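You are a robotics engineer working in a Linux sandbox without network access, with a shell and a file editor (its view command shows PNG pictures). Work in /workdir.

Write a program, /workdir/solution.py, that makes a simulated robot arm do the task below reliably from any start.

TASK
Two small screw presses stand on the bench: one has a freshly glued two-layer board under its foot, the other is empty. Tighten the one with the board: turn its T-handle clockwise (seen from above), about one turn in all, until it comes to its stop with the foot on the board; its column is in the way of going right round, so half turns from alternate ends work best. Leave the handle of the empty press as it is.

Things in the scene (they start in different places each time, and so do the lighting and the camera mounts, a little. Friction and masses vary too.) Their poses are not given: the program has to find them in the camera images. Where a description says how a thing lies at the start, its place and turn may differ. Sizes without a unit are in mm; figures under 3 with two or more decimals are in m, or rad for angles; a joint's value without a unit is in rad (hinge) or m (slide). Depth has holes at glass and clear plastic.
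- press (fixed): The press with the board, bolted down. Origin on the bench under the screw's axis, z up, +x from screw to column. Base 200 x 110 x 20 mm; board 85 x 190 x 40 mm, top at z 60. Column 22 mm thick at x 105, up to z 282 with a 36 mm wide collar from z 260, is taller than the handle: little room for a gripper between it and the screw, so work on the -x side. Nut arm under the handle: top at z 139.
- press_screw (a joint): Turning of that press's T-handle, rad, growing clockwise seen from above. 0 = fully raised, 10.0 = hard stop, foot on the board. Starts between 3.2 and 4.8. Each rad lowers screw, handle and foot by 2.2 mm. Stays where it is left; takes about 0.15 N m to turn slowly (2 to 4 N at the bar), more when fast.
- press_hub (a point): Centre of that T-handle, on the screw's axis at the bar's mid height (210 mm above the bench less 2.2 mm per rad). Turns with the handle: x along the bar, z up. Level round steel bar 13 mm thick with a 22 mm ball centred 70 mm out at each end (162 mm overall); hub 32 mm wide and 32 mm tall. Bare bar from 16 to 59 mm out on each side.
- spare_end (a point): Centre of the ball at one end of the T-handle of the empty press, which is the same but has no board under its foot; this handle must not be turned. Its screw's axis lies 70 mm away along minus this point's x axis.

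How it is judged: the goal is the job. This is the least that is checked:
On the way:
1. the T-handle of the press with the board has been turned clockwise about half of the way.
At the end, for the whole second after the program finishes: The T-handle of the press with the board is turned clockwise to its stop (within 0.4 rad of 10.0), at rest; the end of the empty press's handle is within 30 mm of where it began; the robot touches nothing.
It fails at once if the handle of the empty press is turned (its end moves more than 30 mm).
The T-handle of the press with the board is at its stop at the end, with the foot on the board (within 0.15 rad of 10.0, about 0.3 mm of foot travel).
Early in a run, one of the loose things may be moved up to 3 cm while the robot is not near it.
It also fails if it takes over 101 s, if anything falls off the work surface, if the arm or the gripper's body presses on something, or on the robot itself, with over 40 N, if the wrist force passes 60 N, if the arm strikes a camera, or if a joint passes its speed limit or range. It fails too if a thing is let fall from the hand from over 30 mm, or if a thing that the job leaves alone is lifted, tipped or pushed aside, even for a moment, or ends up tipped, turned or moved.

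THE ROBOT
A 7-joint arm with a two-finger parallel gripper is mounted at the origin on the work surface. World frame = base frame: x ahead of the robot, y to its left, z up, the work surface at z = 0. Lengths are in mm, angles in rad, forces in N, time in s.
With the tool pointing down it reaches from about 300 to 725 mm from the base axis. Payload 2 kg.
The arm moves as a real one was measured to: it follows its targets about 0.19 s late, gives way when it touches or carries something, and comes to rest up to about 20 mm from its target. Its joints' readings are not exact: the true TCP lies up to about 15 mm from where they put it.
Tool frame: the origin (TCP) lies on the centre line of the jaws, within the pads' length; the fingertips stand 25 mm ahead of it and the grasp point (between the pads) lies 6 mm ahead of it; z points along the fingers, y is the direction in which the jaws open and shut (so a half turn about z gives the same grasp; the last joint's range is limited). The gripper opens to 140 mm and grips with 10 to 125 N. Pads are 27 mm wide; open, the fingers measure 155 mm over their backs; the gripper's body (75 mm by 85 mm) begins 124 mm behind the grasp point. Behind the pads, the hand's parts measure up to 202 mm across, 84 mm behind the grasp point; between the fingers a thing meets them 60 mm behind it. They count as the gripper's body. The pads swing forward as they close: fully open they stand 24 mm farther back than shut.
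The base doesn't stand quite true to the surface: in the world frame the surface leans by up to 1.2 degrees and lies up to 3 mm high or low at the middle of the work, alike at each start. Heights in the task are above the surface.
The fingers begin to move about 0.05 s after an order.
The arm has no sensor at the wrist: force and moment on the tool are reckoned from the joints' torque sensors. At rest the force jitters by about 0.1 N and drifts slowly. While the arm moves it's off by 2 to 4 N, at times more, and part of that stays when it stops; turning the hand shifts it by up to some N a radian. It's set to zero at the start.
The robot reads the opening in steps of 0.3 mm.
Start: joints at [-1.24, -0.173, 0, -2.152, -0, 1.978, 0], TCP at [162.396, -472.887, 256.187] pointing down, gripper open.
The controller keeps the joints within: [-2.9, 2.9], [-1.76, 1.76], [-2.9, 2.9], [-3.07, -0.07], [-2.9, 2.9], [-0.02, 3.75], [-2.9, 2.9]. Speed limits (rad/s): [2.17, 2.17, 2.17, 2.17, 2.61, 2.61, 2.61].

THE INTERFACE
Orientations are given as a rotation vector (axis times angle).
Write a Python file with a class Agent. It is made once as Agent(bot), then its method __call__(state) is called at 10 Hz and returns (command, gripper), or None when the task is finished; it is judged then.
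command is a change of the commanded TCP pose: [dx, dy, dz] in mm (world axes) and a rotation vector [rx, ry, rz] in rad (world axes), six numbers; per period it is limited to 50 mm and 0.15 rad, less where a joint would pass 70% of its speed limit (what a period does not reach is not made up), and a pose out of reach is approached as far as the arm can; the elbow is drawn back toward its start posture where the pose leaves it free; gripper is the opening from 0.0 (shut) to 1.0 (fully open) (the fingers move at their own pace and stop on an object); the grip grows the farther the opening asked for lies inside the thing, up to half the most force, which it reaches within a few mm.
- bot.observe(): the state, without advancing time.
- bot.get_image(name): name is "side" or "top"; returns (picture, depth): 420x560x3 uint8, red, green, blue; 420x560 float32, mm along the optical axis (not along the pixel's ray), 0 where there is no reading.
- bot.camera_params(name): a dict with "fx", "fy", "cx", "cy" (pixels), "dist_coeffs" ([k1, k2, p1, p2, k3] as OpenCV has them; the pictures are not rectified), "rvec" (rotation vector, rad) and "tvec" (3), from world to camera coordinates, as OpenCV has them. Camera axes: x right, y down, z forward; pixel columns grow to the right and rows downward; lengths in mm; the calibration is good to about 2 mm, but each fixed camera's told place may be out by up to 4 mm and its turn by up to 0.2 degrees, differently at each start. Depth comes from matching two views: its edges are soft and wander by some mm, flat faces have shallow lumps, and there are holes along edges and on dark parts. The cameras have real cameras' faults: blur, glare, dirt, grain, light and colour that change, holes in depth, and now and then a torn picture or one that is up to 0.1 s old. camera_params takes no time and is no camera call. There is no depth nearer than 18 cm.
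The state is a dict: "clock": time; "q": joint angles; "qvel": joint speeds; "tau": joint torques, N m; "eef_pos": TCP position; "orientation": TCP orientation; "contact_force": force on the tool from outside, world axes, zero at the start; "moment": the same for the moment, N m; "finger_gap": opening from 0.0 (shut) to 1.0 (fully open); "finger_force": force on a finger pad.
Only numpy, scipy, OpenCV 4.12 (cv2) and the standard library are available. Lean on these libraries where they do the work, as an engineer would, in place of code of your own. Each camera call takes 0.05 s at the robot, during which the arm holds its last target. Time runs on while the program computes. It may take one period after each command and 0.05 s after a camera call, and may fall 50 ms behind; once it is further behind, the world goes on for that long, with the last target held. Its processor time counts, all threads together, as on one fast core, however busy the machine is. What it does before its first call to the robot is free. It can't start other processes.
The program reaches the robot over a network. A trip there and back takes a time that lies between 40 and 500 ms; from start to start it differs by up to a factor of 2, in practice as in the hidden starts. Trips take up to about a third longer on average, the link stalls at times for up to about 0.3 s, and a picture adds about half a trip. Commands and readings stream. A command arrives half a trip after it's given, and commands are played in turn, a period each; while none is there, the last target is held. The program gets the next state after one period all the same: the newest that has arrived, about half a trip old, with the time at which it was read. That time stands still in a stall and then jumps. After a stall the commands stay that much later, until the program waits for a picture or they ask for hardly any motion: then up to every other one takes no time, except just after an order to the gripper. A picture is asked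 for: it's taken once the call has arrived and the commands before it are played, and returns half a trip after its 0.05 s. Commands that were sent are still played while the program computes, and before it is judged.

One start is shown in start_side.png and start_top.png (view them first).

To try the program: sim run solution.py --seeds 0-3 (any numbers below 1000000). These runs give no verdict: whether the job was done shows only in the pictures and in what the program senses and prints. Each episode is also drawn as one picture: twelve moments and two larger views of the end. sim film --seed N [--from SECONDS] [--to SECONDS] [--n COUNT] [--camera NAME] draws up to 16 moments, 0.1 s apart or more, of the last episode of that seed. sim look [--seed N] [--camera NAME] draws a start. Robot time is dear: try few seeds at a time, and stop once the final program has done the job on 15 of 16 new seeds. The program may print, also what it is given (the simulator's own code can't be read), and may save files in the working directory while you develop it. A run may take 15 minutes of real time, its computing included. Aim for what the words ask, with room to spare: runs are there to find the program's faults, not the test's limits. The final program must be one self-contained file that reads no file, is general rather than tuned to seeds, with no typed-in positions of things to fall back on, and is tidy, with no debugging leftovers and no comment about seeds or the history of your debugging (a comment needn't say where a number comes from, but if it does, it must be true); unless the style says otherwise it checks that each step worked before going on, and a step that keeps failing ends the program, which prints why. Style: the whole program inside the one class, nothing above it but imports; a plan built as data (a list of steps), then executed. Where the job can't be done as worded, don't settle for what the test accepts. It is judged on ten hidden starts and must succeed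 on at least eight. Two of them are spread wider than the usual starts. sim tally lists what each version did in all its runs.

View /workdir/start_side.png

View /workdir/start_top.png

```bash
cd /workdir; ls -la; sim --help; sim run --help; sim look --help; sim film --help; nproc; python3 -c "import matplotlib; print(matplotlib.__version__)"
```

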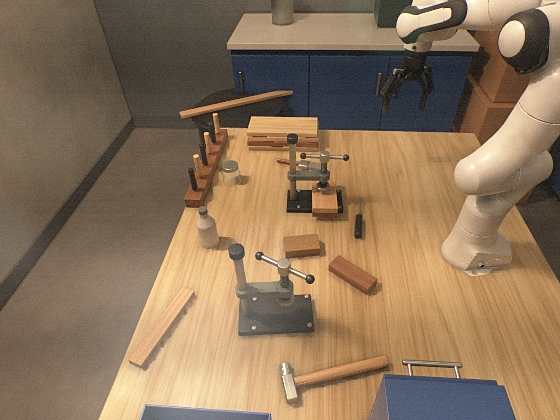

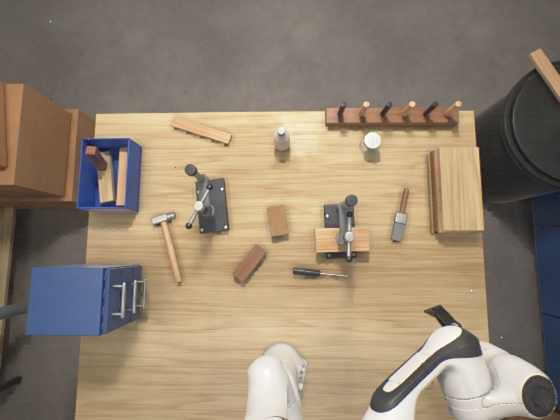

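```text
total 700
drwxr-xr-x  3 agent agent   4096 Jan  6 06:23 .
drwxr-xr-x 23 root  root    4096 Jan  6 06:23 ..
drwxr-xr-x  2 agent agent   4096 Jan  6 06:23 pics
-rw-r--r--  1 agent agent 424976 Jan  1  1970 start_side.png
-rw-r--r--  1 agent agent 276082 Jan  1  1970 start_top.png
usage: sim [-h] {run,look,film,tally} ...

positional arguments:
  {run,look,film,tally}

options:
  -h, --help            show this help message and exit
usage: sim run [-h] [--seeds SEEDS] [--film] program

positional arguments:
  program

options:
  -h, --help     show this help message and exit
  --seeds SEEDS
  --film
usage: sim look [-h] [--seed SEED] [--camera CAMERA]

options:
  -h, --help       show this help message and exit
  --seed SEED
  --camera CAMERA
usage: sim film [-h] [--seed SEED] [--from START] [--to STOP] [--n N]
                [--camera CAMERA]

options:
  -h, --help       show this help message and exit
  --seed SEED
  --from START
  --to STOP
  --n N
  --camera CAMERA
4
Traceback (most recent call last):
  File "<string>", line 1, in <module>
    import matplotlib; print(matplotlib.__version__)
    ^^^^^^^^^^^^^^^^^
ModuleNotFoundError: No module named 'matplotlib'
```

```bash
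cd /workdir; mkdir -p data; cat > cap.py <<'E'
import numpy as np, pickle, glob
class Agent:
    def __init__(s,bot):
        s.bot=bot
    def __call__(s,st):
        d={'st':st}
        for n in('top','side'):
            d[n]=[s.bot.get_image(n) for i in range(4)]
            d[n+'_p']=s.bot.camera_params(n)
            print(d[n+'_p'], s.bot.observe()['clock'])
        print(st)
        k=len(glob.glob('data/c*.pkl'))
        pickle.dump(d,open('data/c%d.pkl'%k,'wb'))
        return None
E
time sim run cap.py --seeds 0-0; ls data pics; sim tally
```

```text
seed 0: ran (7.77 s)
  peaks (forces smoothed over 0.04 s; joint_speed as a share of its limit): {'wrist_N': 0.05, 'joint_speed': 0.0}
  printed:
    {'fx': 342.83375, 'fy': 342.37875, 'cx': 279.4825, 'cy': 208.345, 'dist_coeffs': array([-0.05131,  0.06301, -0.00028,  0.00131, -0.0217 ]), 'rvec': array([ 2.15772589, -2.16771577,  0.16618356]), 'tvec': array([ -22.14861829,  563.72751153, 1209.05383058])} 3.0
    {'fx': 377.475, 'fy': 377.06666666666666, 'cx': 287.94083333333333, 'cy': 210.02499999999998, 'dist_coeffs': array([-5.457e-02,  6.415e-02,  2.800e-04, -1.000e-05, -2.073e-02]), 'rvec': array([ 0.1178143 , -2.83180905,  1.2954103 ]), 'tvec': array([ 547.23597327,  153.38911351, 1189.76171695])} 6.225
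    {'clock': 0.0, 'q': array([-1.24000645e+00, -1.68699575e-01,  1.26052155e-05, -2.15110142e+00,
           -1.69028942e-07,  1.97830779e+00,  1.23922107e-05]), 'qvel': array([-1.71642031e-03, -8.81421455e-04, -1.33379708e-03,  9.51767060e-05,
            6.82337471e-04,  2.17921292e-03,  5.22495530e-04]), 'tau': array([-7.01168773e-03, -2.69780876e+01, -1.81924067e-01,  2.40480833e+01,
            6.42213154e-01,  2.56797527e+00,  2.91752780e-02]), 'eef_pos': array([ 162.35929341, -472.77032787,  254.1206587 ]), 'orientation': array([-2.55493072,  1.8240003 ,  0.00523214]), 'contact_force': array([0., 0., 0.]), 'moment': array([-0.00139303, -0.00090106, -0.00209534]), 'finger_force': 0.0, 'finger_gap': 0.9991785714285714}
1 run
data:
c0.pkl

pics:
version 1, cap.py: 1 runs, on seeds 0; peak wrist force 0 N, highest fall 0 mm, largest shift of a thing to be left alone 0 mm
The program as it stands hasn't run.

real	0m39.675s
user	0m0.086s
sys	0m0.021s
```

```bash
cd /workdir; sed -i 's/range(4)/range(2)/' cap.py; time sim run cap.py --seeds 1-7 | grep -v -E "^ +[-0-9]|clock"; ls data pics
cat > v.py <<'E'
import pickle,cv2,numpy as np,sys
def cloud(dep,p):
    K=np.array([[p['fx'],0,p['cx']],[0,p['fy'],p['cy']],[0,0,1]])
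    u,v=np.meshgrid(np.arange(560.),np.arange(420.))
    n=cv2.undistortPoints(np.stack([u,v],-1).reshape(-1,1,2),K,p['dist_coeffs']).reshape(420,560,2)
    c=np.dstack([n*dep[...,None],dep]); R=cv2.Rodrigues(p['rvec'])[0]
    return (c-p['tvec'])@R
if __name__=='__main__':
    for cam in ('top','side'):
        ims=[pickle.load(open('data/c%d.pkl'%k,'rb'))[cam][0][0][...,::-1] for k in range(8)]
        cv2.imwrite('pics/all_%s.png'%cam,np.vstack([np.hstack(ims[i:i+3]) for i in (0,3)]+[np.hstack(ims[6:]+[ims[0]*0])]))
E
python3 v.py
```

View /workdir/pics/all_top.png

View /workdir/pics/all_side.png

```text
seed 1: ran (3.88 s)
  peaks (forces smoothed over 0.04 s; joint_speed as a share of its limit): {'wrist_N': 0.05, 'joint_speed': 0.0}
  printed:
    {'fx': 342.83375, 'fy': 342.37875, 'cx': 279.4825, 'cy': 208.345, 'dist_coeffs': array([-0.05131,  0.06301, -0.00028,  0.00131, -0.0217 ]), 'rvec': array([ 2.13573138, -2.17665688,  0.17202264]), 'tvec': array([  -1.443412  ,  562.71199416, 1228.44507772])} 1.1083
    {'fx': 377.475, 'fy': 377.06666666666666, 'cx': 287.94083333333333, 'cy': 210.02499999999998, 'dist_coeffs': array([-5.457e-02,  6.415e-02,  2.800e-04, -1.000e-05, -2.073e-02]), 'rvec': array([ 0.05246103, -2.82516939,  1.27649442]), 'tvec': array([ 550.3265514 ,  119.73493974, 1212.76042643])} 2.3833
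seed 2: ran (3.59 s)
  peaks (forces smoothed over 0.04 s; joint_speed as a share of its limit): {'wrist_N': 0.05, 'joint_speed': 0.0}
  printed:
    {'fx': 342.83375, 'fy': 342.37875, 'cx': 279.4825, 'cy': 208.345, 'dist_coeffs': array([-0.05131,  0.06301, -0.00028,  0.00131, -0.0217 ]), 'rvec': array([ 2.1909321 , -2.15249564,  0.19632687]), 'tvec': array([ -35.39433537,  565.44923638, 1233.00325091])} 0.925
    {'fx': 377.475, 'fy': 377.06666666666666, 'cx': 287.94083333333333, 'cy': 210.02499999999998, 'dist_coeffs': array([-5.457e-02,  6.415e-02,  2.800e-04, -1.000e-05, -2.073e-02]), 'rvec': array([ 0.12277324, -2.82599371,  1.27547676]), 'tvec': array([ 560.75087945,  154.80866321, 1220.46915054])} 2.1167
seed 3: ran (4.12 s)
  peaks (forces smoothed over 0.04 s; joint_speed as a share of its limit): {'wrist_N': 0.05, 'joint_speed': 0.0}
  printed:
    {'fx': 342.83375, 'fy': 342.37875, 'cx': 279.4825, 'cy': 208.345, 'dist_coeffs': array([-0.05131,  0.06301, -0.00028,  0.00131, -0.0217 ]), 'rvec': array([ 2.19657489, -2.14495429,  0.12485389]), 'tvec': array([  -9.15434334,  542.53984256, 1249.50736557])} 1.2167
    {'fx': 377.475, 'fy': 377.06666666666666, 'cx': 287.94083333333333, 'cy': 210.02499999999998, 'dist_coeffs': array([-5.457e-02,  6.415e-02,  2.800e-04, -1.000e-05, -2.073e-02]), 'rvec': array([ 0.10780719, -2.80907579,  1.33056144]), 'tvec': array([ 532.41245895,  165.72866881, 1201.64534194])} 2.5667
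seed 4: ran (4.51 s)
  peaks (forces smoothed over 0.04 s; joint_speed as a share of its limit): {'wrist_N': 0.05, 'joint_speed': 0.0}
  printed:
    {'fx': 342.83375, 'fy': 342.37875, 'cx': 279.4825, 'cy': 208.345, 'dist_coeffs': array([-0.05131,  0.06301, -0.00028,  0.00131, -0.0217 ]), 'rvec': array([ 2.16325306, -2.13389935,  0.15901714]), 'tvec': array([ -12.08622378,  566.89922224, 1231.35074175])} 1.3667
    {'fx': 377.475, 'fy': 377.06666666666666, 'cx': 287.94083333333333, 'cy': 210.02499999999998, 'dist_coeffs': array([-5.457e-02,  6.415e-02,  2.800e-04, -1.000e-05, -2.073e-02]), 'rvec': array([ 0.03406364, -2.85668342,  1.27638179]), 'tvec': array([ 527.6071535 ,  138.44410478, 1220.39253315])} 2.9667
seed 5: ran (3.21 s)
  peaks (forces smoothed over 0.04 s; joint_speed as a share of its limit): {'wrist_N': 0.05, 'joint_speed': 0.0}
  printed:
    {'fx': 342.83375, 'fy': 342.37875, 'cx': 279.4825, 'cy': 208.345, 'dist_coeffs': array([-0.05131,  0.06301, -0.00028,  0.00131, -0.0217 ]), 'rvec': array([ 2.15853201, -2.18617742,  0.17841046]), 'tvec': array([ -15.51541951,  553.32470618, 1226.36791093])} 0.8
    {'fx': 377.475, 'fy': 377.06666666666666, 'cx': 287.94083333333333, 'cy': 210.02499999999998, 'dist_coeffs': array([-5.457e-02,  6.415e-02,  2.800e-04, -1.000e-05, -2.073e-02]), 'rvec': array([ 0.06290232, -2.80858161,  1.29506456]), 'tvec': array([ 545.10585844,  145.25763507, 1207.06130948])} 1.7667
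seed 6: ran (3.73 s)
  peaks (forces smoothed over 0.04 s; joint_speed as a share of its limit): {'wrist_N': 0.05, 'joint_speed': 0.0}
  printed:
    {'fx': 342.83375, 'fy': 342.37875, 'cx': 279.4825, 'cy': 208.345, 'dist_coeffs': array([-0.05131,  0.06301, -0.00028,  0.00131, -0.0217 ]), 'rvec': array([ 2.18557623, -2.15730191,  0.14681638]), 'tvec': array([ -33.656149  ,  565.92658884, 1231.0770701 ])} 0.95
    {'fx': 377.475, 'fy': 377.06666666666666, 'cx': 287.94083333333333, 'cy': 210.02499999999998, 'dist_coeffs': array([-5.457e-02,  6.415e-02,  2.800e-04, -1.000e-05, -2.073e-02]), 'rvec': array([ 0.09430919, -2.83528913,  1.31536818]), 'tvec': array([ 529.76851845,  170.63133615, 1203.64836957])} 2.2417
seed 7: ran (3.27 s)
  peaks (forces smoothed over 0.04 s; joint_speed as a share of its limit): {'wrist_N': 0.05, 'joint_speed': 0.0}
  printed:
    {'fx': 342.83375, 'fy': 342.37875, 'cx': 279.4825, 'cy': 208.345, 'dist_coeffs': array([-0.05131,  0.06301, -0.00028,  0.00131, -0.0217 ]), 'rvec': array([ 2.18031561, -2.11750077,  0.1579812 ]), 'tvec': array([ -15.17716812,  559.50537264, 1211.69974615])} 0.8
    {'fx': 377.475, 'fy': 377.06666666666666, 'cx': 287.94083333333333, 'cy': 210.02499999999998, 'dist_coeffs': array([-5.457e-02,  6.415e-02,  2.800e-04, -1.000e-05, -2.073e-02]), 'rvec': array([ 0.05302359, -2.83554113,  1.24238028]), 'tvec': array([ 537.47752363,  108.0935573 , 1202.76998221])} 1.8167
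7 run
data:
c0.pkl
c1.pkl
c2.pkl
c3.pkl
c4.pkl
c5.pkl
c6.pkl
c7.pkl

pics:

real	0m50.503s
user	0m0.091s
sys	0m0.027s
```

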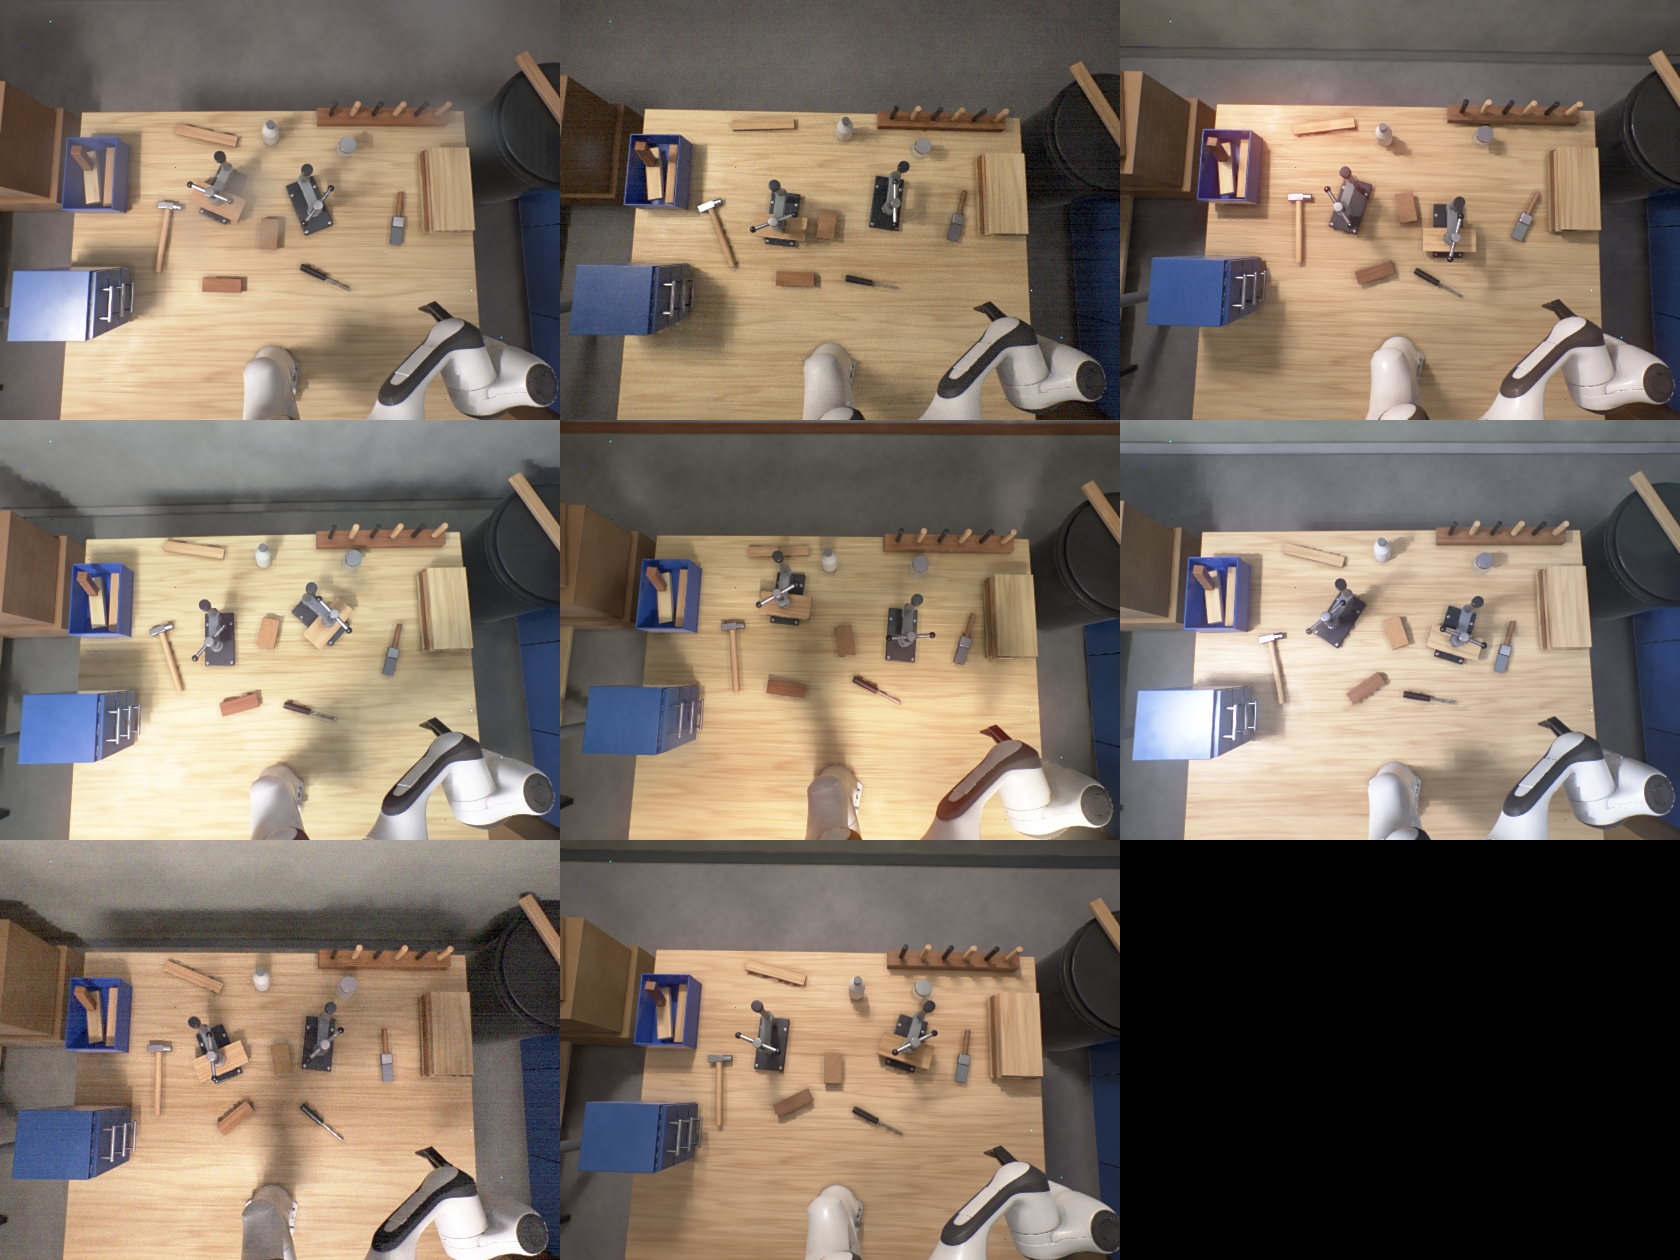

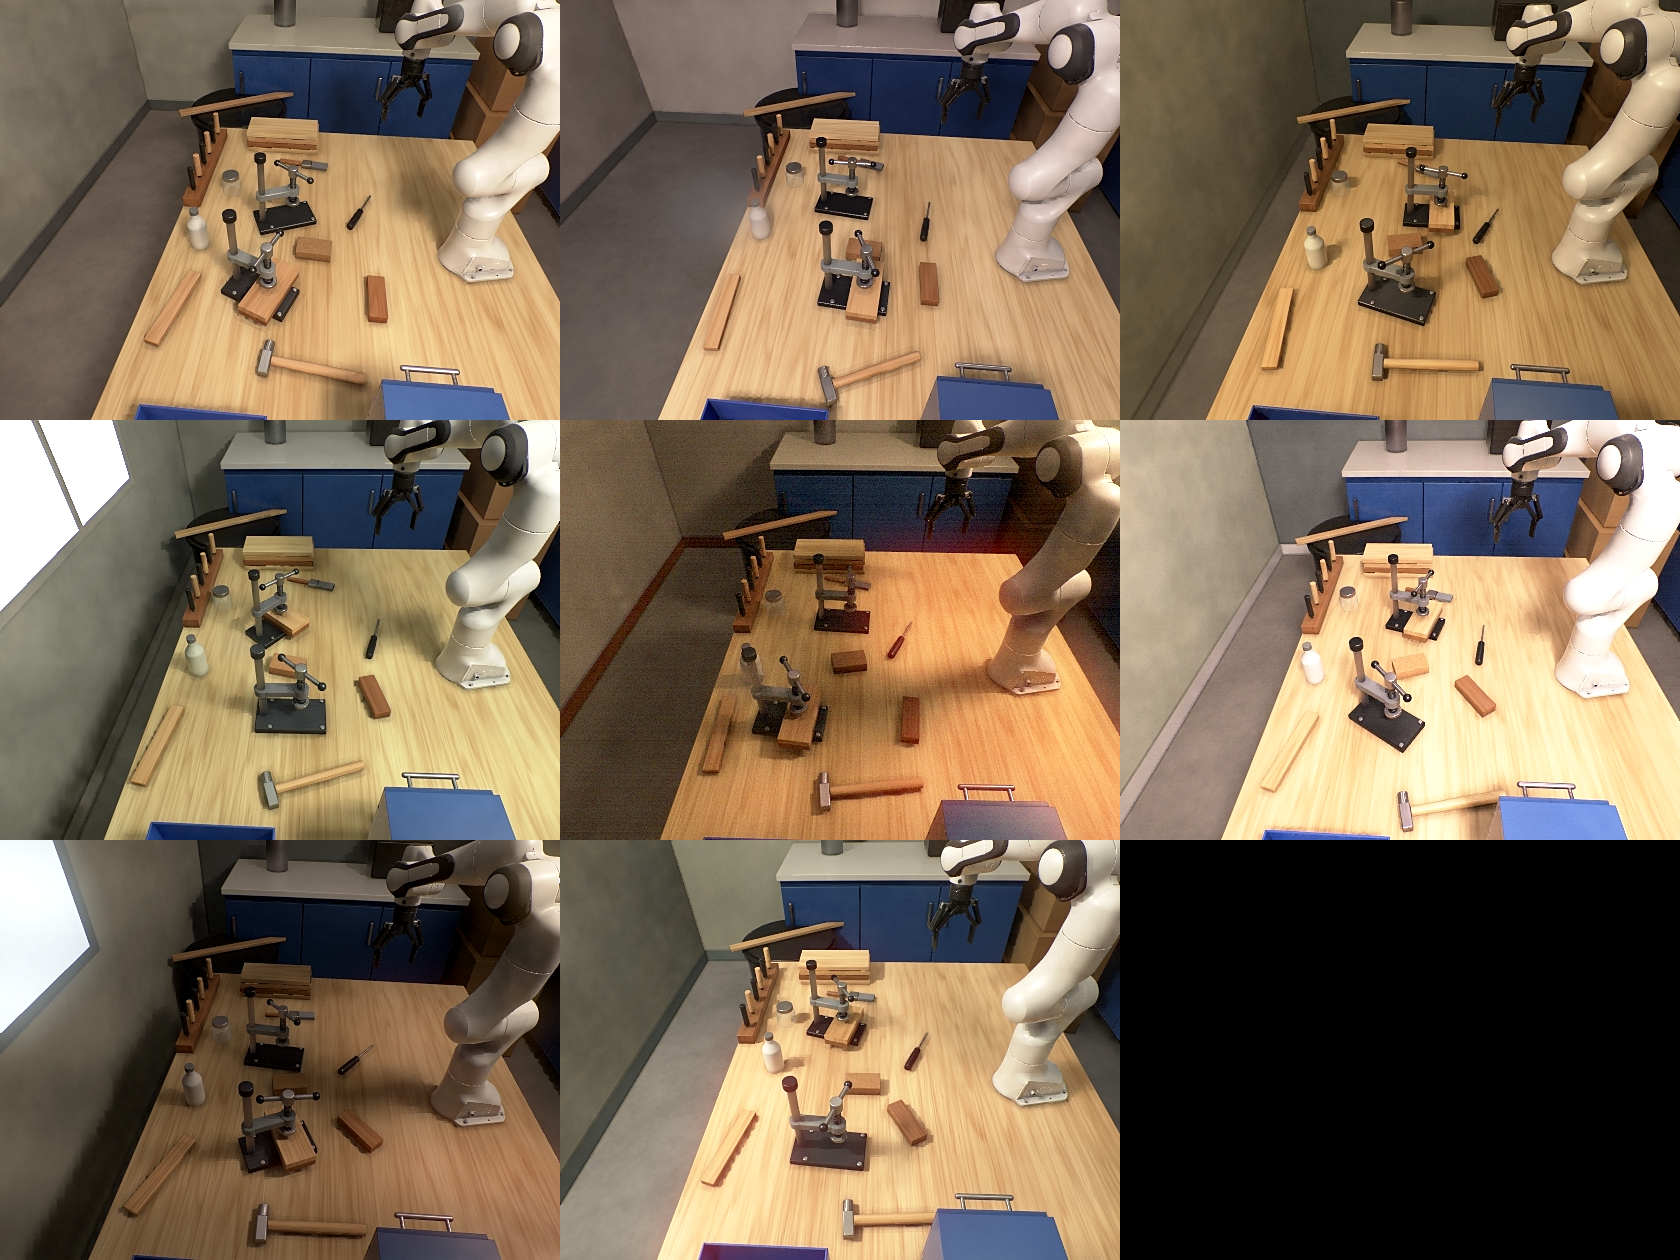

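```bash
cd /workdir; cat > v2.py <<'E'
from v import *
rows=[]
for k in (0,3,4,6):
    d=pickle.load(open('data/c%d.pkl'%k,'rb'))
    r=[]
    for cam,(x,y) in (('top',(170,125)),('side',(170,135))):
        im,dep=d[cam][0]; P=cloud(dep,d[cam+'_p'])
        z=cv2.applyColorMap(np.clip(P[...,2]/300*255,0,255).astype(np.uint8),cv2.COLORMAP_TURBO); z[dep==0]=0
        w,h=(200,130) if cam=='top' else (170,200)
        f=3 if cam=='top' else 390/200
        for a in (im[...,::-1],z):
            r.append(cv2.resize(a[y:y+h,x:x+w],(int(w*f),390),interpolation=cv2.INTER_NEAREST))
    rows.append(np.hstack(r))
cv2.imwrite('pics/z.png',np.vstack(rows))
E
python3 v2.py
```

View /workdir/pics/z.png

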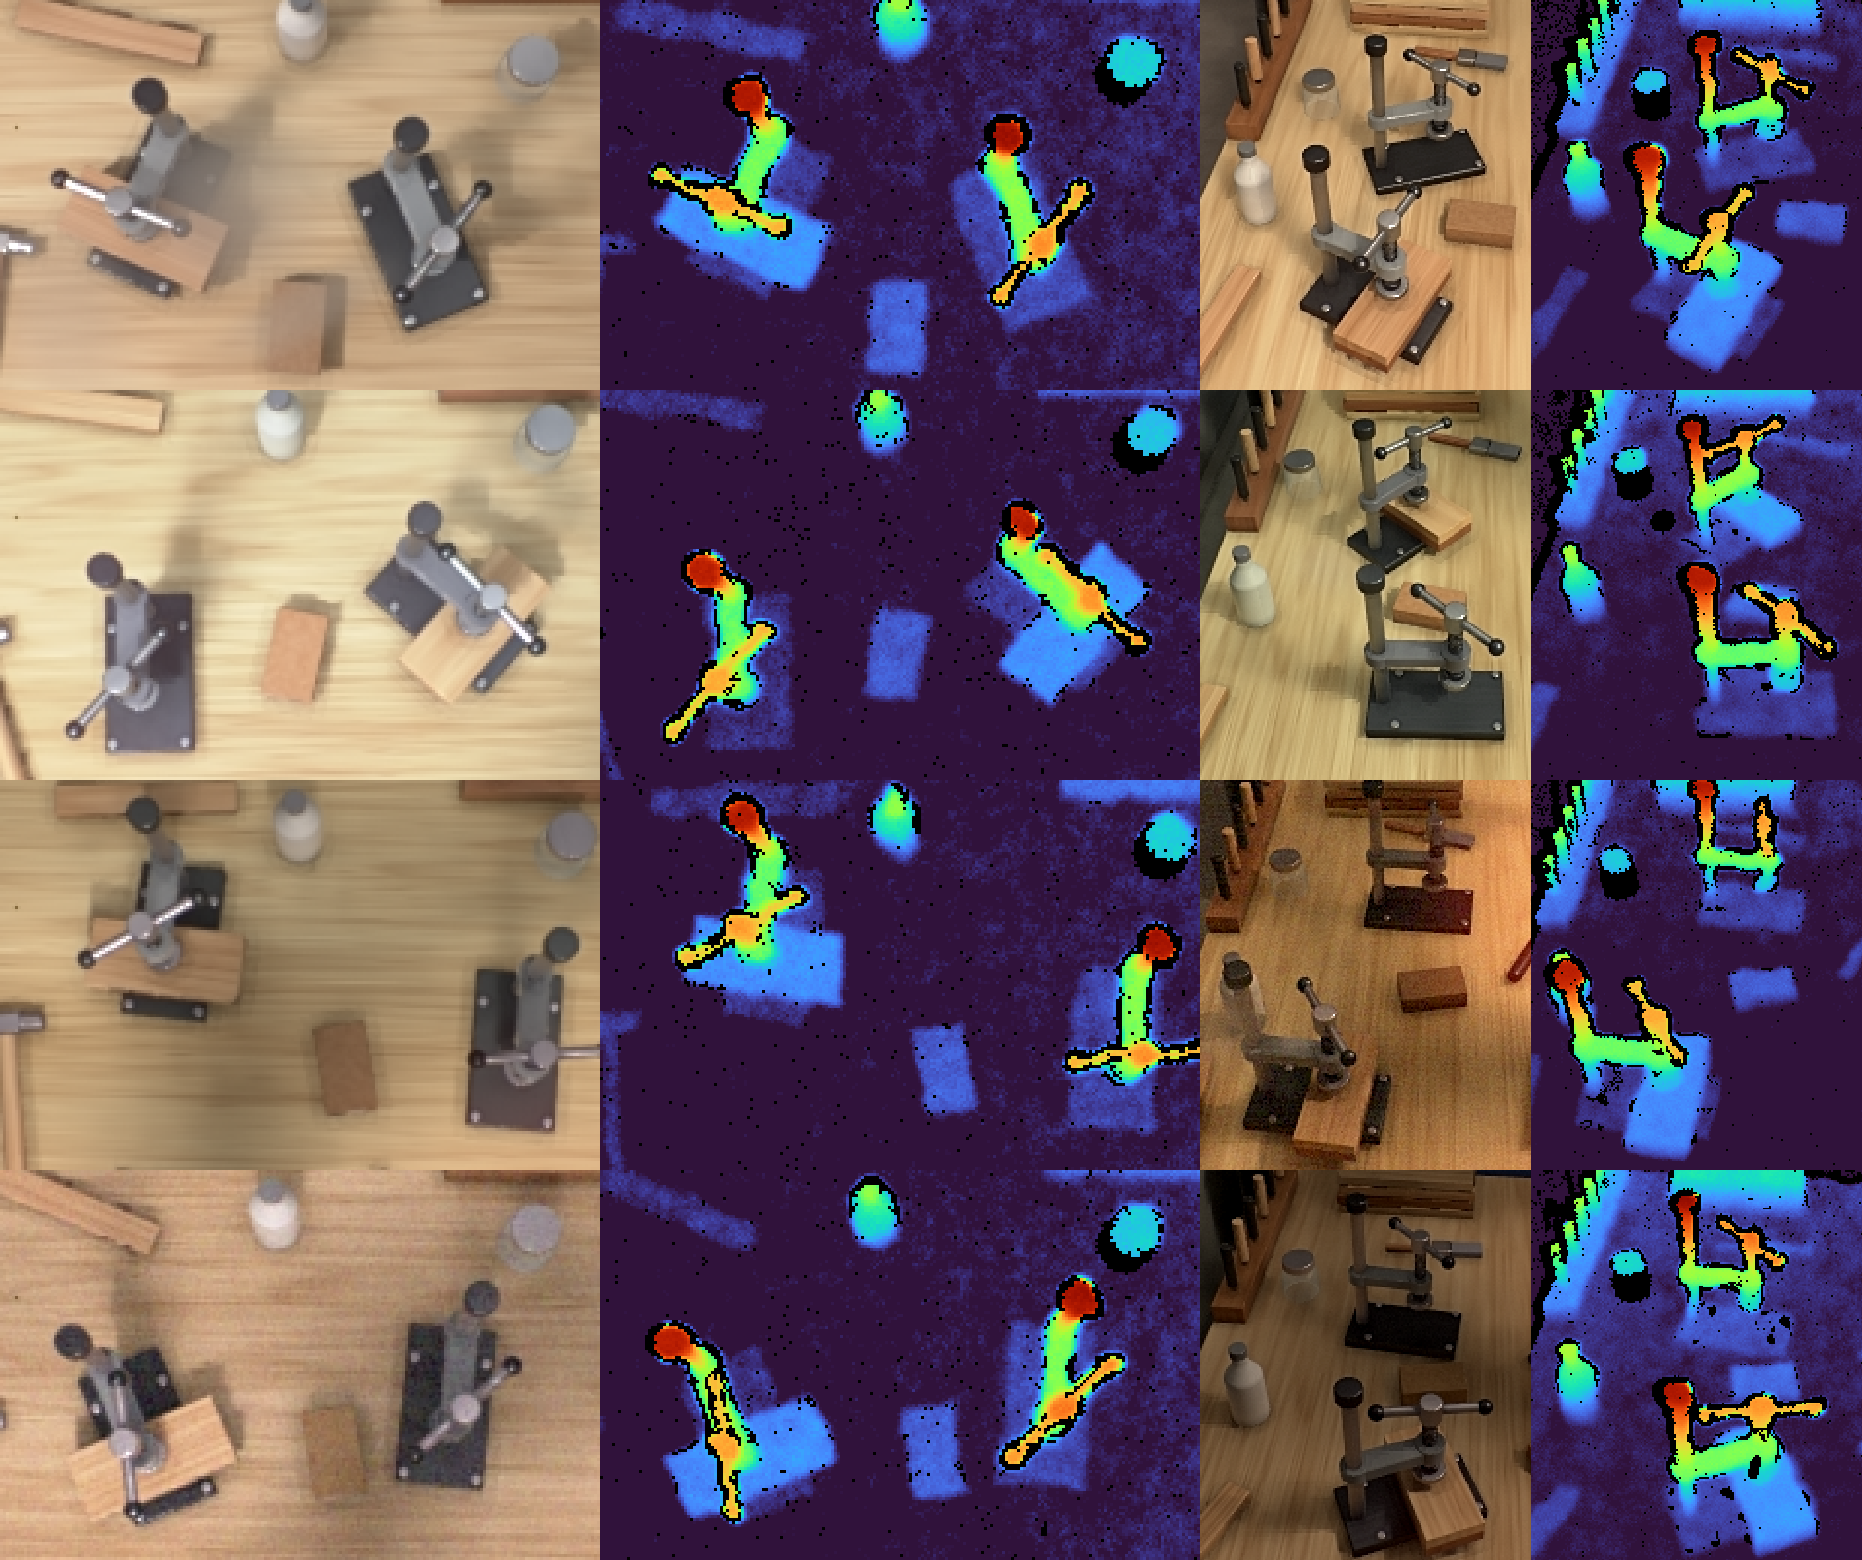

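```bash
cd /workdir; cat > per.py <<'E'
import cv2
import numpy as np
from scipy import ndimage
from scipy.optimize import least_squares
from scipy.spatial.transform import Rotation


class Agent:
    COLUMN_X = 105.0
    COLUMN_TOP = 282.0
    BOARD_TOP = 60.0
    BAR_TOP = 210.0
    PITCH = 2.2
    def __init__(self, bot):
        self.bot = bot
        self.rays = {}
        self.bench = None

    def cloud(self, name):
        """World points of one depth picture."""
        depth = self.bot.get_image(name)[1]
        cam = self.bot.camera_params(name)
        if name not in self.rays:
            matrix = np.array([[cam["fx"], 0, cam["cx"]], [0, cam["fy"], cam["cy"]], [0, 0, 1]])
            pixels = np.indices(depth.shape, float)[::-1].reshape(2, -1).T
            flat = cv2.undistortPoints(pixels[:, None].copy(), matrix, np.asarray(cam["dist_coeffs"]))
            self.rays[name] = np.c_[flat[:, 0], np.ones(len(flat))]
        seen = depth.ravel() > 0
        points = self.rays[name][seen] * depth.ravel()[seen, None]
        points = (points - cam["tvec"]) @ Rotation.from_rotvec(cam["rvec"]).as_matrix()
        reach = np.hypot(points[:, 0], points[:, 1])
        return points[(points[:, 0] > 0) & (reach > 200) & (reach < 950) & (points[:, 2] > -40)]

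    @staticmethod
    def fit_bench(points):
        points = points[np.abs(points[:, 2]) < 25][::10]
        terms = np.c_[points[:, :2], np.ones(len(points))]
        keep = np.ones(len(points), bool)
        for limit in (12, 8, 5, 4, 4):
            plane = np.linalg.lstsq(terms[keep], points[keep, 2], rcond=None)[0]
            keep = np.abs(terms @ plane - points[:, 2]) < limit
        return plane

    def level(self, points):
        return np.c_[points[:, :2], points[:, 2] - points[:, :2] @ self.bench[:2] - self.bench[2]]

    def find_columns(self, points):
        cell = 8.0
        caps = points[np.abs(points[:, 2] - self.COLUMN_TOP + 8) < 18]
        if not len(caps): return []
        index = ((caps[:, :2] - caps[:, :2].min(0)) / cell).astype(int)
        grid = np.zeros(index.max(0) + 1, bool)
        grid[tuple(index.T)] = True
        labels, count = ndimage.label(grid, np.ones((3, 3)))
        blobs = [caps[labels[tuple(index.T)] == k + 1] for k in range(count)]
        return [np.median(b[:, :2], axis=0) for b in blobs if len(b) > 40 and np.ptp(b[:, :2], axis=0).max() < 80]

    @staticmethod
    def handle_distance(points, hub, bearing):
        local = (points - hub) @ Rotation.from_rotvec([0, 0, bearing]).as_matrix()
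        along, across, up = np.abs(local).T
        off_axis = np.hypot(across, up)
        bar = np.hypot(np.maximum(along - 70, 0), off_axis) - 6.5
        ball = np.hypot(along - 70, off_axis) - 11
        boss = np.maximum(np.hypot(along, across), up) - 16
        return np.minimum(np.minimum(bar, ball), boss)

    def fit_press(self, points, column):
        span = np.linalg.norm(points[:, :2] - column, axis=1)
        near = points[(span > 24) & (span < 200) & (points[:, 2] > 178) & (points[:, 2] < 230)]
        if len(near) < 60: return None
        best=(-1,)
        for yaw in np.arange(-np.pi, np.pi, 0.05):
            centre = column - self.COLUMN_X * np.array([np.cos(yaw), np.sin(yaw)])
            s,b=self.vote(near,centre)
            s+=(np.linalg.norm(near[:,:2]-centre,axis=1)<18).sum()
            if s>best[0]: best=(s,centre,b)
        _,centre,b=best
        near=near[np.linalg.norm(near[:,:2]-centre,axis=1)<95]
        fit=least_squares(lambda v:self.handle_distance(near,v[:3],v[3]),[*centre,np.median(near[:,2])-8,b],loss='cauchy',f_scale=3,x_scale=[1,1,1,.02])
        hub=fit.x[:3]; d=column-hub[:2]; yaw=np.arctan2(d[1],d[0])
        loc=(points-[*hub[:2],0])@Rotation.from_rotvec([0,0,yaw]).as_matrix()
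        wings=loc[(np.abs(loc[:,0])<32)&(np.abs(loc[:,1])>40)&(np.abs(loc[:,1])<85)&(loc[:,2]<100)]
        return dict(hub=hub.round(1),yaw=round(yaw,3),span=np.linalg.norm(d).round(1),turn=round((yaw-fit.x[3]+.5)%np.pi-.5,3),n=len(near),inl=np.mean(np.abs(fit.fun)<5).round(2),board=np.mean(np.abs(wings[:,2]-60)<10).round(2))

    @staticmethod
    def vote(points,centre):
        b=np.arange(0,np.pi,0.05); d=points[:,:2]-centre
        d=d[np.linalg.norm(d,axis=1)<84]
        s=(np.abs(d@np.array([-np.sin(b),np.cos(b)]))<10).sum(0)
        return s.max(),b[s.argmax()]
E
cat > t1.py <<'E'
import pickle,numpy as np,time
from per import Agent
np.set_printoptions(precision=4,suppress=True)
class B:
    def __init__(s,d): s.d=d; s.i={'top':0,'side':0}
    def get_image(s,n): s.i[n]+=1; return s.d[n][s.i[n]%len(s.d[n])]
    def camera_params(s,n): return s.d[n+'_p']
for k in range(8):
    d=pickle.load(open('data/c%d.pkl'%k,'rb')); a=Agent(B(d))
    T,S=a.cloud('top'),a.cloud('side')
    print(k,a.fit_bench(T),a.fit_bench(S))
    for n,P in(('top',T),('side',S),('both',np.vstack([T,S]))):
        a.bench=a.fit_bench(P);P=a.level(P)
        for c in sorted(a.find_columns(P),key=lambda c:c[1]):
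            r=a.fit_press(P,c)
            print('  ',n,c.round(1),r and ' '.join(f'{k}={v}' for k,v in r.items()))
E
python3 t1.py
```

```text
0 [ 0.0079 -0.0175 -4.0792] [ 0.005  -0.0172 -6.5868]
   top [646.5 -95.7] hub=[ 549.6 -138.9  196.5] yaw=0.42 span=106.1 turn=0.974 n=154 inl=0.83 board=0.01
   top [687.6 159.7] hub=[595.2 200.  197.1] yaw=-0.411 span=100.8 turn=1.662 n=181 inl=0.8 board=0.89
   side [645.3 -95.5] hub=[ 546.7 -148.3  200.6] yaw=0.491 span=111.9 turn=1.121 n=169 inl=0.83 board=0.0
   side [684.  166.8] hub=[592.2 194.9 198.8] yaw=-0.297 span=96.0 turn=1.651 n=306 inl=0.91 board=0.97
   both [ 239.9 -437.3] None
   both [645.6 -95.9] hub=[ 546.1 -145.1  198.5] yaw=0.46 span=111.0 turn=1.088 n=322 inl=0.8 board=0.01
   both [685.7 163.8] hub=[594.4 196.4 198.8] yaw=-0.344 span=97.0 turn=1.604 n=491 inl=0.85 board=0.92
1 [ 0.0106 -0.0184 -4.8071] [ 0.011  -0.0174 -5.104 ]
   top [ 667.1 -204.2] hub=[ 565.4 -198.9  199.1] yaw=-0.052 span=101.8 turn=-0.122 n=178 inl=0.84 board=0.01
   top [600.1 186. ] hub=[496.9 194.5 199.4] yaw=-0.082 span=103.5 turn=1.046 n=182 inl=0.86 board=0.91
   side [ 666.3 -193.5] hub=[ 567.8 -197.2  199.5] yaw=0.038 span=98.7 turn=0.138 n=116 inl=0.78 board=0.0
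   side [604.1 197. ] hub=[498.6 195.8 198.9] yaw=0.011 span=105.4 turn=1.194 n=300 inl=0.91 board=0.96
   both [ 245.1 -433.3] None
   both [ 666.6 -199. ] hub=[ 566.6 -197.9  199.1] yaw=-0.01 span=100.0 turn=-0.08 n=294 inl=0.82 board=0.01
   both [601.9 191.7] hub=[498.9 195.6 199.2] yaw=-0.038 span=103.0 turn=1.141 n=482 inl=0.87 board=0.93
2 [ 0.0081 -0.0207 -0.2105] [ 0.0077 -0.0221  0.3033]
   top [ 538.5 -168.3] hub=[ 432.3 -177.1  197.8] yaw=0.083 span=106.6 turn=0.302 n=200 inl=0.83 board=0.98
   top [619.8 175.5] hub=[518.1 206.3 202.8] yaw=-0.294 span=106.3 turn=2.247 n=177 inl=0.82 board=0.0
   side [ 537.5 -160.2] hub=[ 436.  -170.3  196.1] yaw=0.099 span=101.9 turn=0.264 n=180 inl=0.68 board=0.77
   side [622.3 187.5] hub=[524.5 204.2 203.2] yaw=-0.169 span=99.1 turn=2.424 n=376 inl=0.83 board=0.0
   both [ 239.5 -433.3] None
   both [ 538.3 -164.6] hub=[ 434.2 -171.8  198.2] yaw=0.068 span=104.3 turn=0.397 n=377 inl=0.73 board=0.89
   both [621.6 182.1] hub=[523.2 204.2 203. ] yaw=-0.22 span=100.8 turn=2.238 n=553 inl=0.82 board=0.0
3 [ 0.0065 -0.0145 -8.948 ] [ 0.0051 -0.0193 -1.1885]
   top [ 651.7 -103.7] hub=[ 586.8 -183.3  198.7] yaw=0.887 span=102.7 turn=0.211 n=151 inl=0.83 board=0.92
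   top [605.  219.2] hub=[501.2 218.5 200.2] yaw=0.007 span=103.8 turn=0.718 n=176 inl=0.85 board=0.01
   side [ 658.8 -102.8] hub=[ 586.3 -189.7  196.9] yaw=0.875 span=113.1 turn=0.227 n=169 inl=0.79 board=0.77
   side [609.9 225.3] hub=[506.3 208.1 199.9] yaw=0.165 span=105.0 turn=0.922 n=317 inl=0.94 board=0.0
   both [ 656.1 -103.2] hub=[ 586.  -189.9  199.2] yaw=0.891 span=111.4 turn=0.161 n=321 inl=0.78 board=0.85
   both [607.9 222.1] hub=[507.5 209.7 200.2] yaw=0.123 span=101.2 turn=0.862 n=488 inl=0.83 board=0.0
4 [ 0.007  -0.0188 -7.1068] [ 0.0064 -0.0165 -7.5697]
   top [ 624.4 -233.7] hub=[ 520.9 -232.9  198.6] yaw=-0.008 span=103.5 turn=1.336 n=133 inl=0.83 board=0.01
   top [758.7 194.8] hub=[658.1 203.4 197.1] yaw=-0.085 span=100.9 turn=0.931 n=181 inl=0.78 board=0.89
   side [ 635.7 -232.7] hub=[ 531.8 -239.6  198.7] yaw=0.067 span=104.1 turn=1.543 n=103 inl=0.95 board=0.02
   side [763.4 201.3] hub=[659.2 201.4 198.7] yaw=-0.001 span=104.2 turn=0.999 n=262 inl=0.93 board=0.96
   both [ 240.1 -436.6] None
   both [ 627.1 -233.7] hub=[ 527.7 -234.4  198. ] yaw=0.007 span=99.4 turn=1.468 n=236 inl=0.83 board=0.02
   both [761.8 198.9] hub=[658.8 202.2 198.1] yaw=-0.031 span=103.1 turn=0.975 n=444 inl=0.86 board=0.92
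5 [ 0.0075 -0.0186 -2.4282] [ 0.0098 -0.0179 -6.2376]
   top [ 598.5 -249.5] hub=[ 502.9 -219.1  195.5] yaw=-0.307 span=100.4 turn=1.747 n=174 inl=0.86 board=0.91
   top [657.2 164.6] hub=[575.2 221.7 197.6] yaw=-0.609 span=100.0 turn=0.278 n=210 inl=0.84 board=0.0
   side [ 604.8 -241.6] hub=[ 510.  -217.3  195. ] yaw=-0.251 span=97.9 turn=1.798 n=107 inl=0.93 board=0.59
   side [661.2 173.5] hub=[574.7 216.2 200.3] yaw=-0.458 span=96.4 turn=0.418 n=340 inl=0.94 board=0.0
   both [ 238.8 -434.5] None
   both [ 601.3 -246.6] hub=[ 507.2 -220.1  195.7] yaw=-0.275 span=97.7 turn=1.667 n=281 inl=0.84 board=0.79
   both [659.5 169.3] hub=[574.7 216.8 199.1] yaw=-0.511 span=97.2 turn=0.37 n=554 inl=0.89 board=0.0
6 [ 0.0082 -0.0217 -7.4098] [ 0.0098 -0.0191 -0.9468]
   top [ 662.1 -168.5] hub=[ 560.2 -161.9  206.7] yaw=-0.065 span=102.2 turn=0.819 n=194 inl=0.74 board=0.0
   top [614.7 237.4] hub=[518.9 195.  198.7] yaw=0.417 span=104.8 turn=0.311 n=220 inl=0.8 board=0.97
   side [ 662.5 -161.5] hub=[ 562.9 -159.8  204.2] yaw=-0.017 span=99.6 turn=0.799 n=188 inl=0.84 board=0.0
   side [618.2 250.4] hub=[523.5 199.1 198.8] yaw=0.497 span=107.7 turn=0.367 n=361 inl=0.89 board=0.85
   both [ 662.3 -166.5] hub=[ 559.6 -160.7  204.9] yaw=-0.056 span=102.9 turn=0.84 n=377 inl=0.78 board=0.0
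   both [617.2 244.7] hub=[522.6 199.1 200.1] yaw=0.449 span=105.1 turn=0.329 n=570 inl=0.82 board=0.82
7 [ 0.0102 -0.0196 -3.0311] [ 0.0079 -0.0193 -7.6593]
   top [ 659.3 -258.6] hub=[ 562.4 -234.4  196.3] yaw=-0.245 span=99.9 turn=0.802 n=197 inl=0.86 board=0.96
   top [646.3 255.9] hub=[543.  265.2 199.8] yaw=-0.09 span=103.7 turn=1.829 n=180 inl=0.73 board=0.02
   side [ 664.9 -255.9] hub=[ 564.9 -240.9  201.2] yaw=-0.149 span=101.2 turn=0.936 n=129 inl=0.9 board=0.72
   side [654.9 263.8] hub=[550.9 261.7 206.2] yaw=0.02 span=104.0 turn=1.913 n=389 inl=0.93 board=0.0
   both [ 241.1 -438.1] None
   both [ 661.8 -258.1] hub=[ 560.4 -236.4  198.6] yaw=-0.21 span=103.6 turn=0.892 n=333 inl=0.83 board=0.81
   both [651.8 261. ] hub=[550.7 261.7 204.5] yaw=-0.008 span=101.0 turn=1.891 n=573 inl=0.86 board=0.01
```

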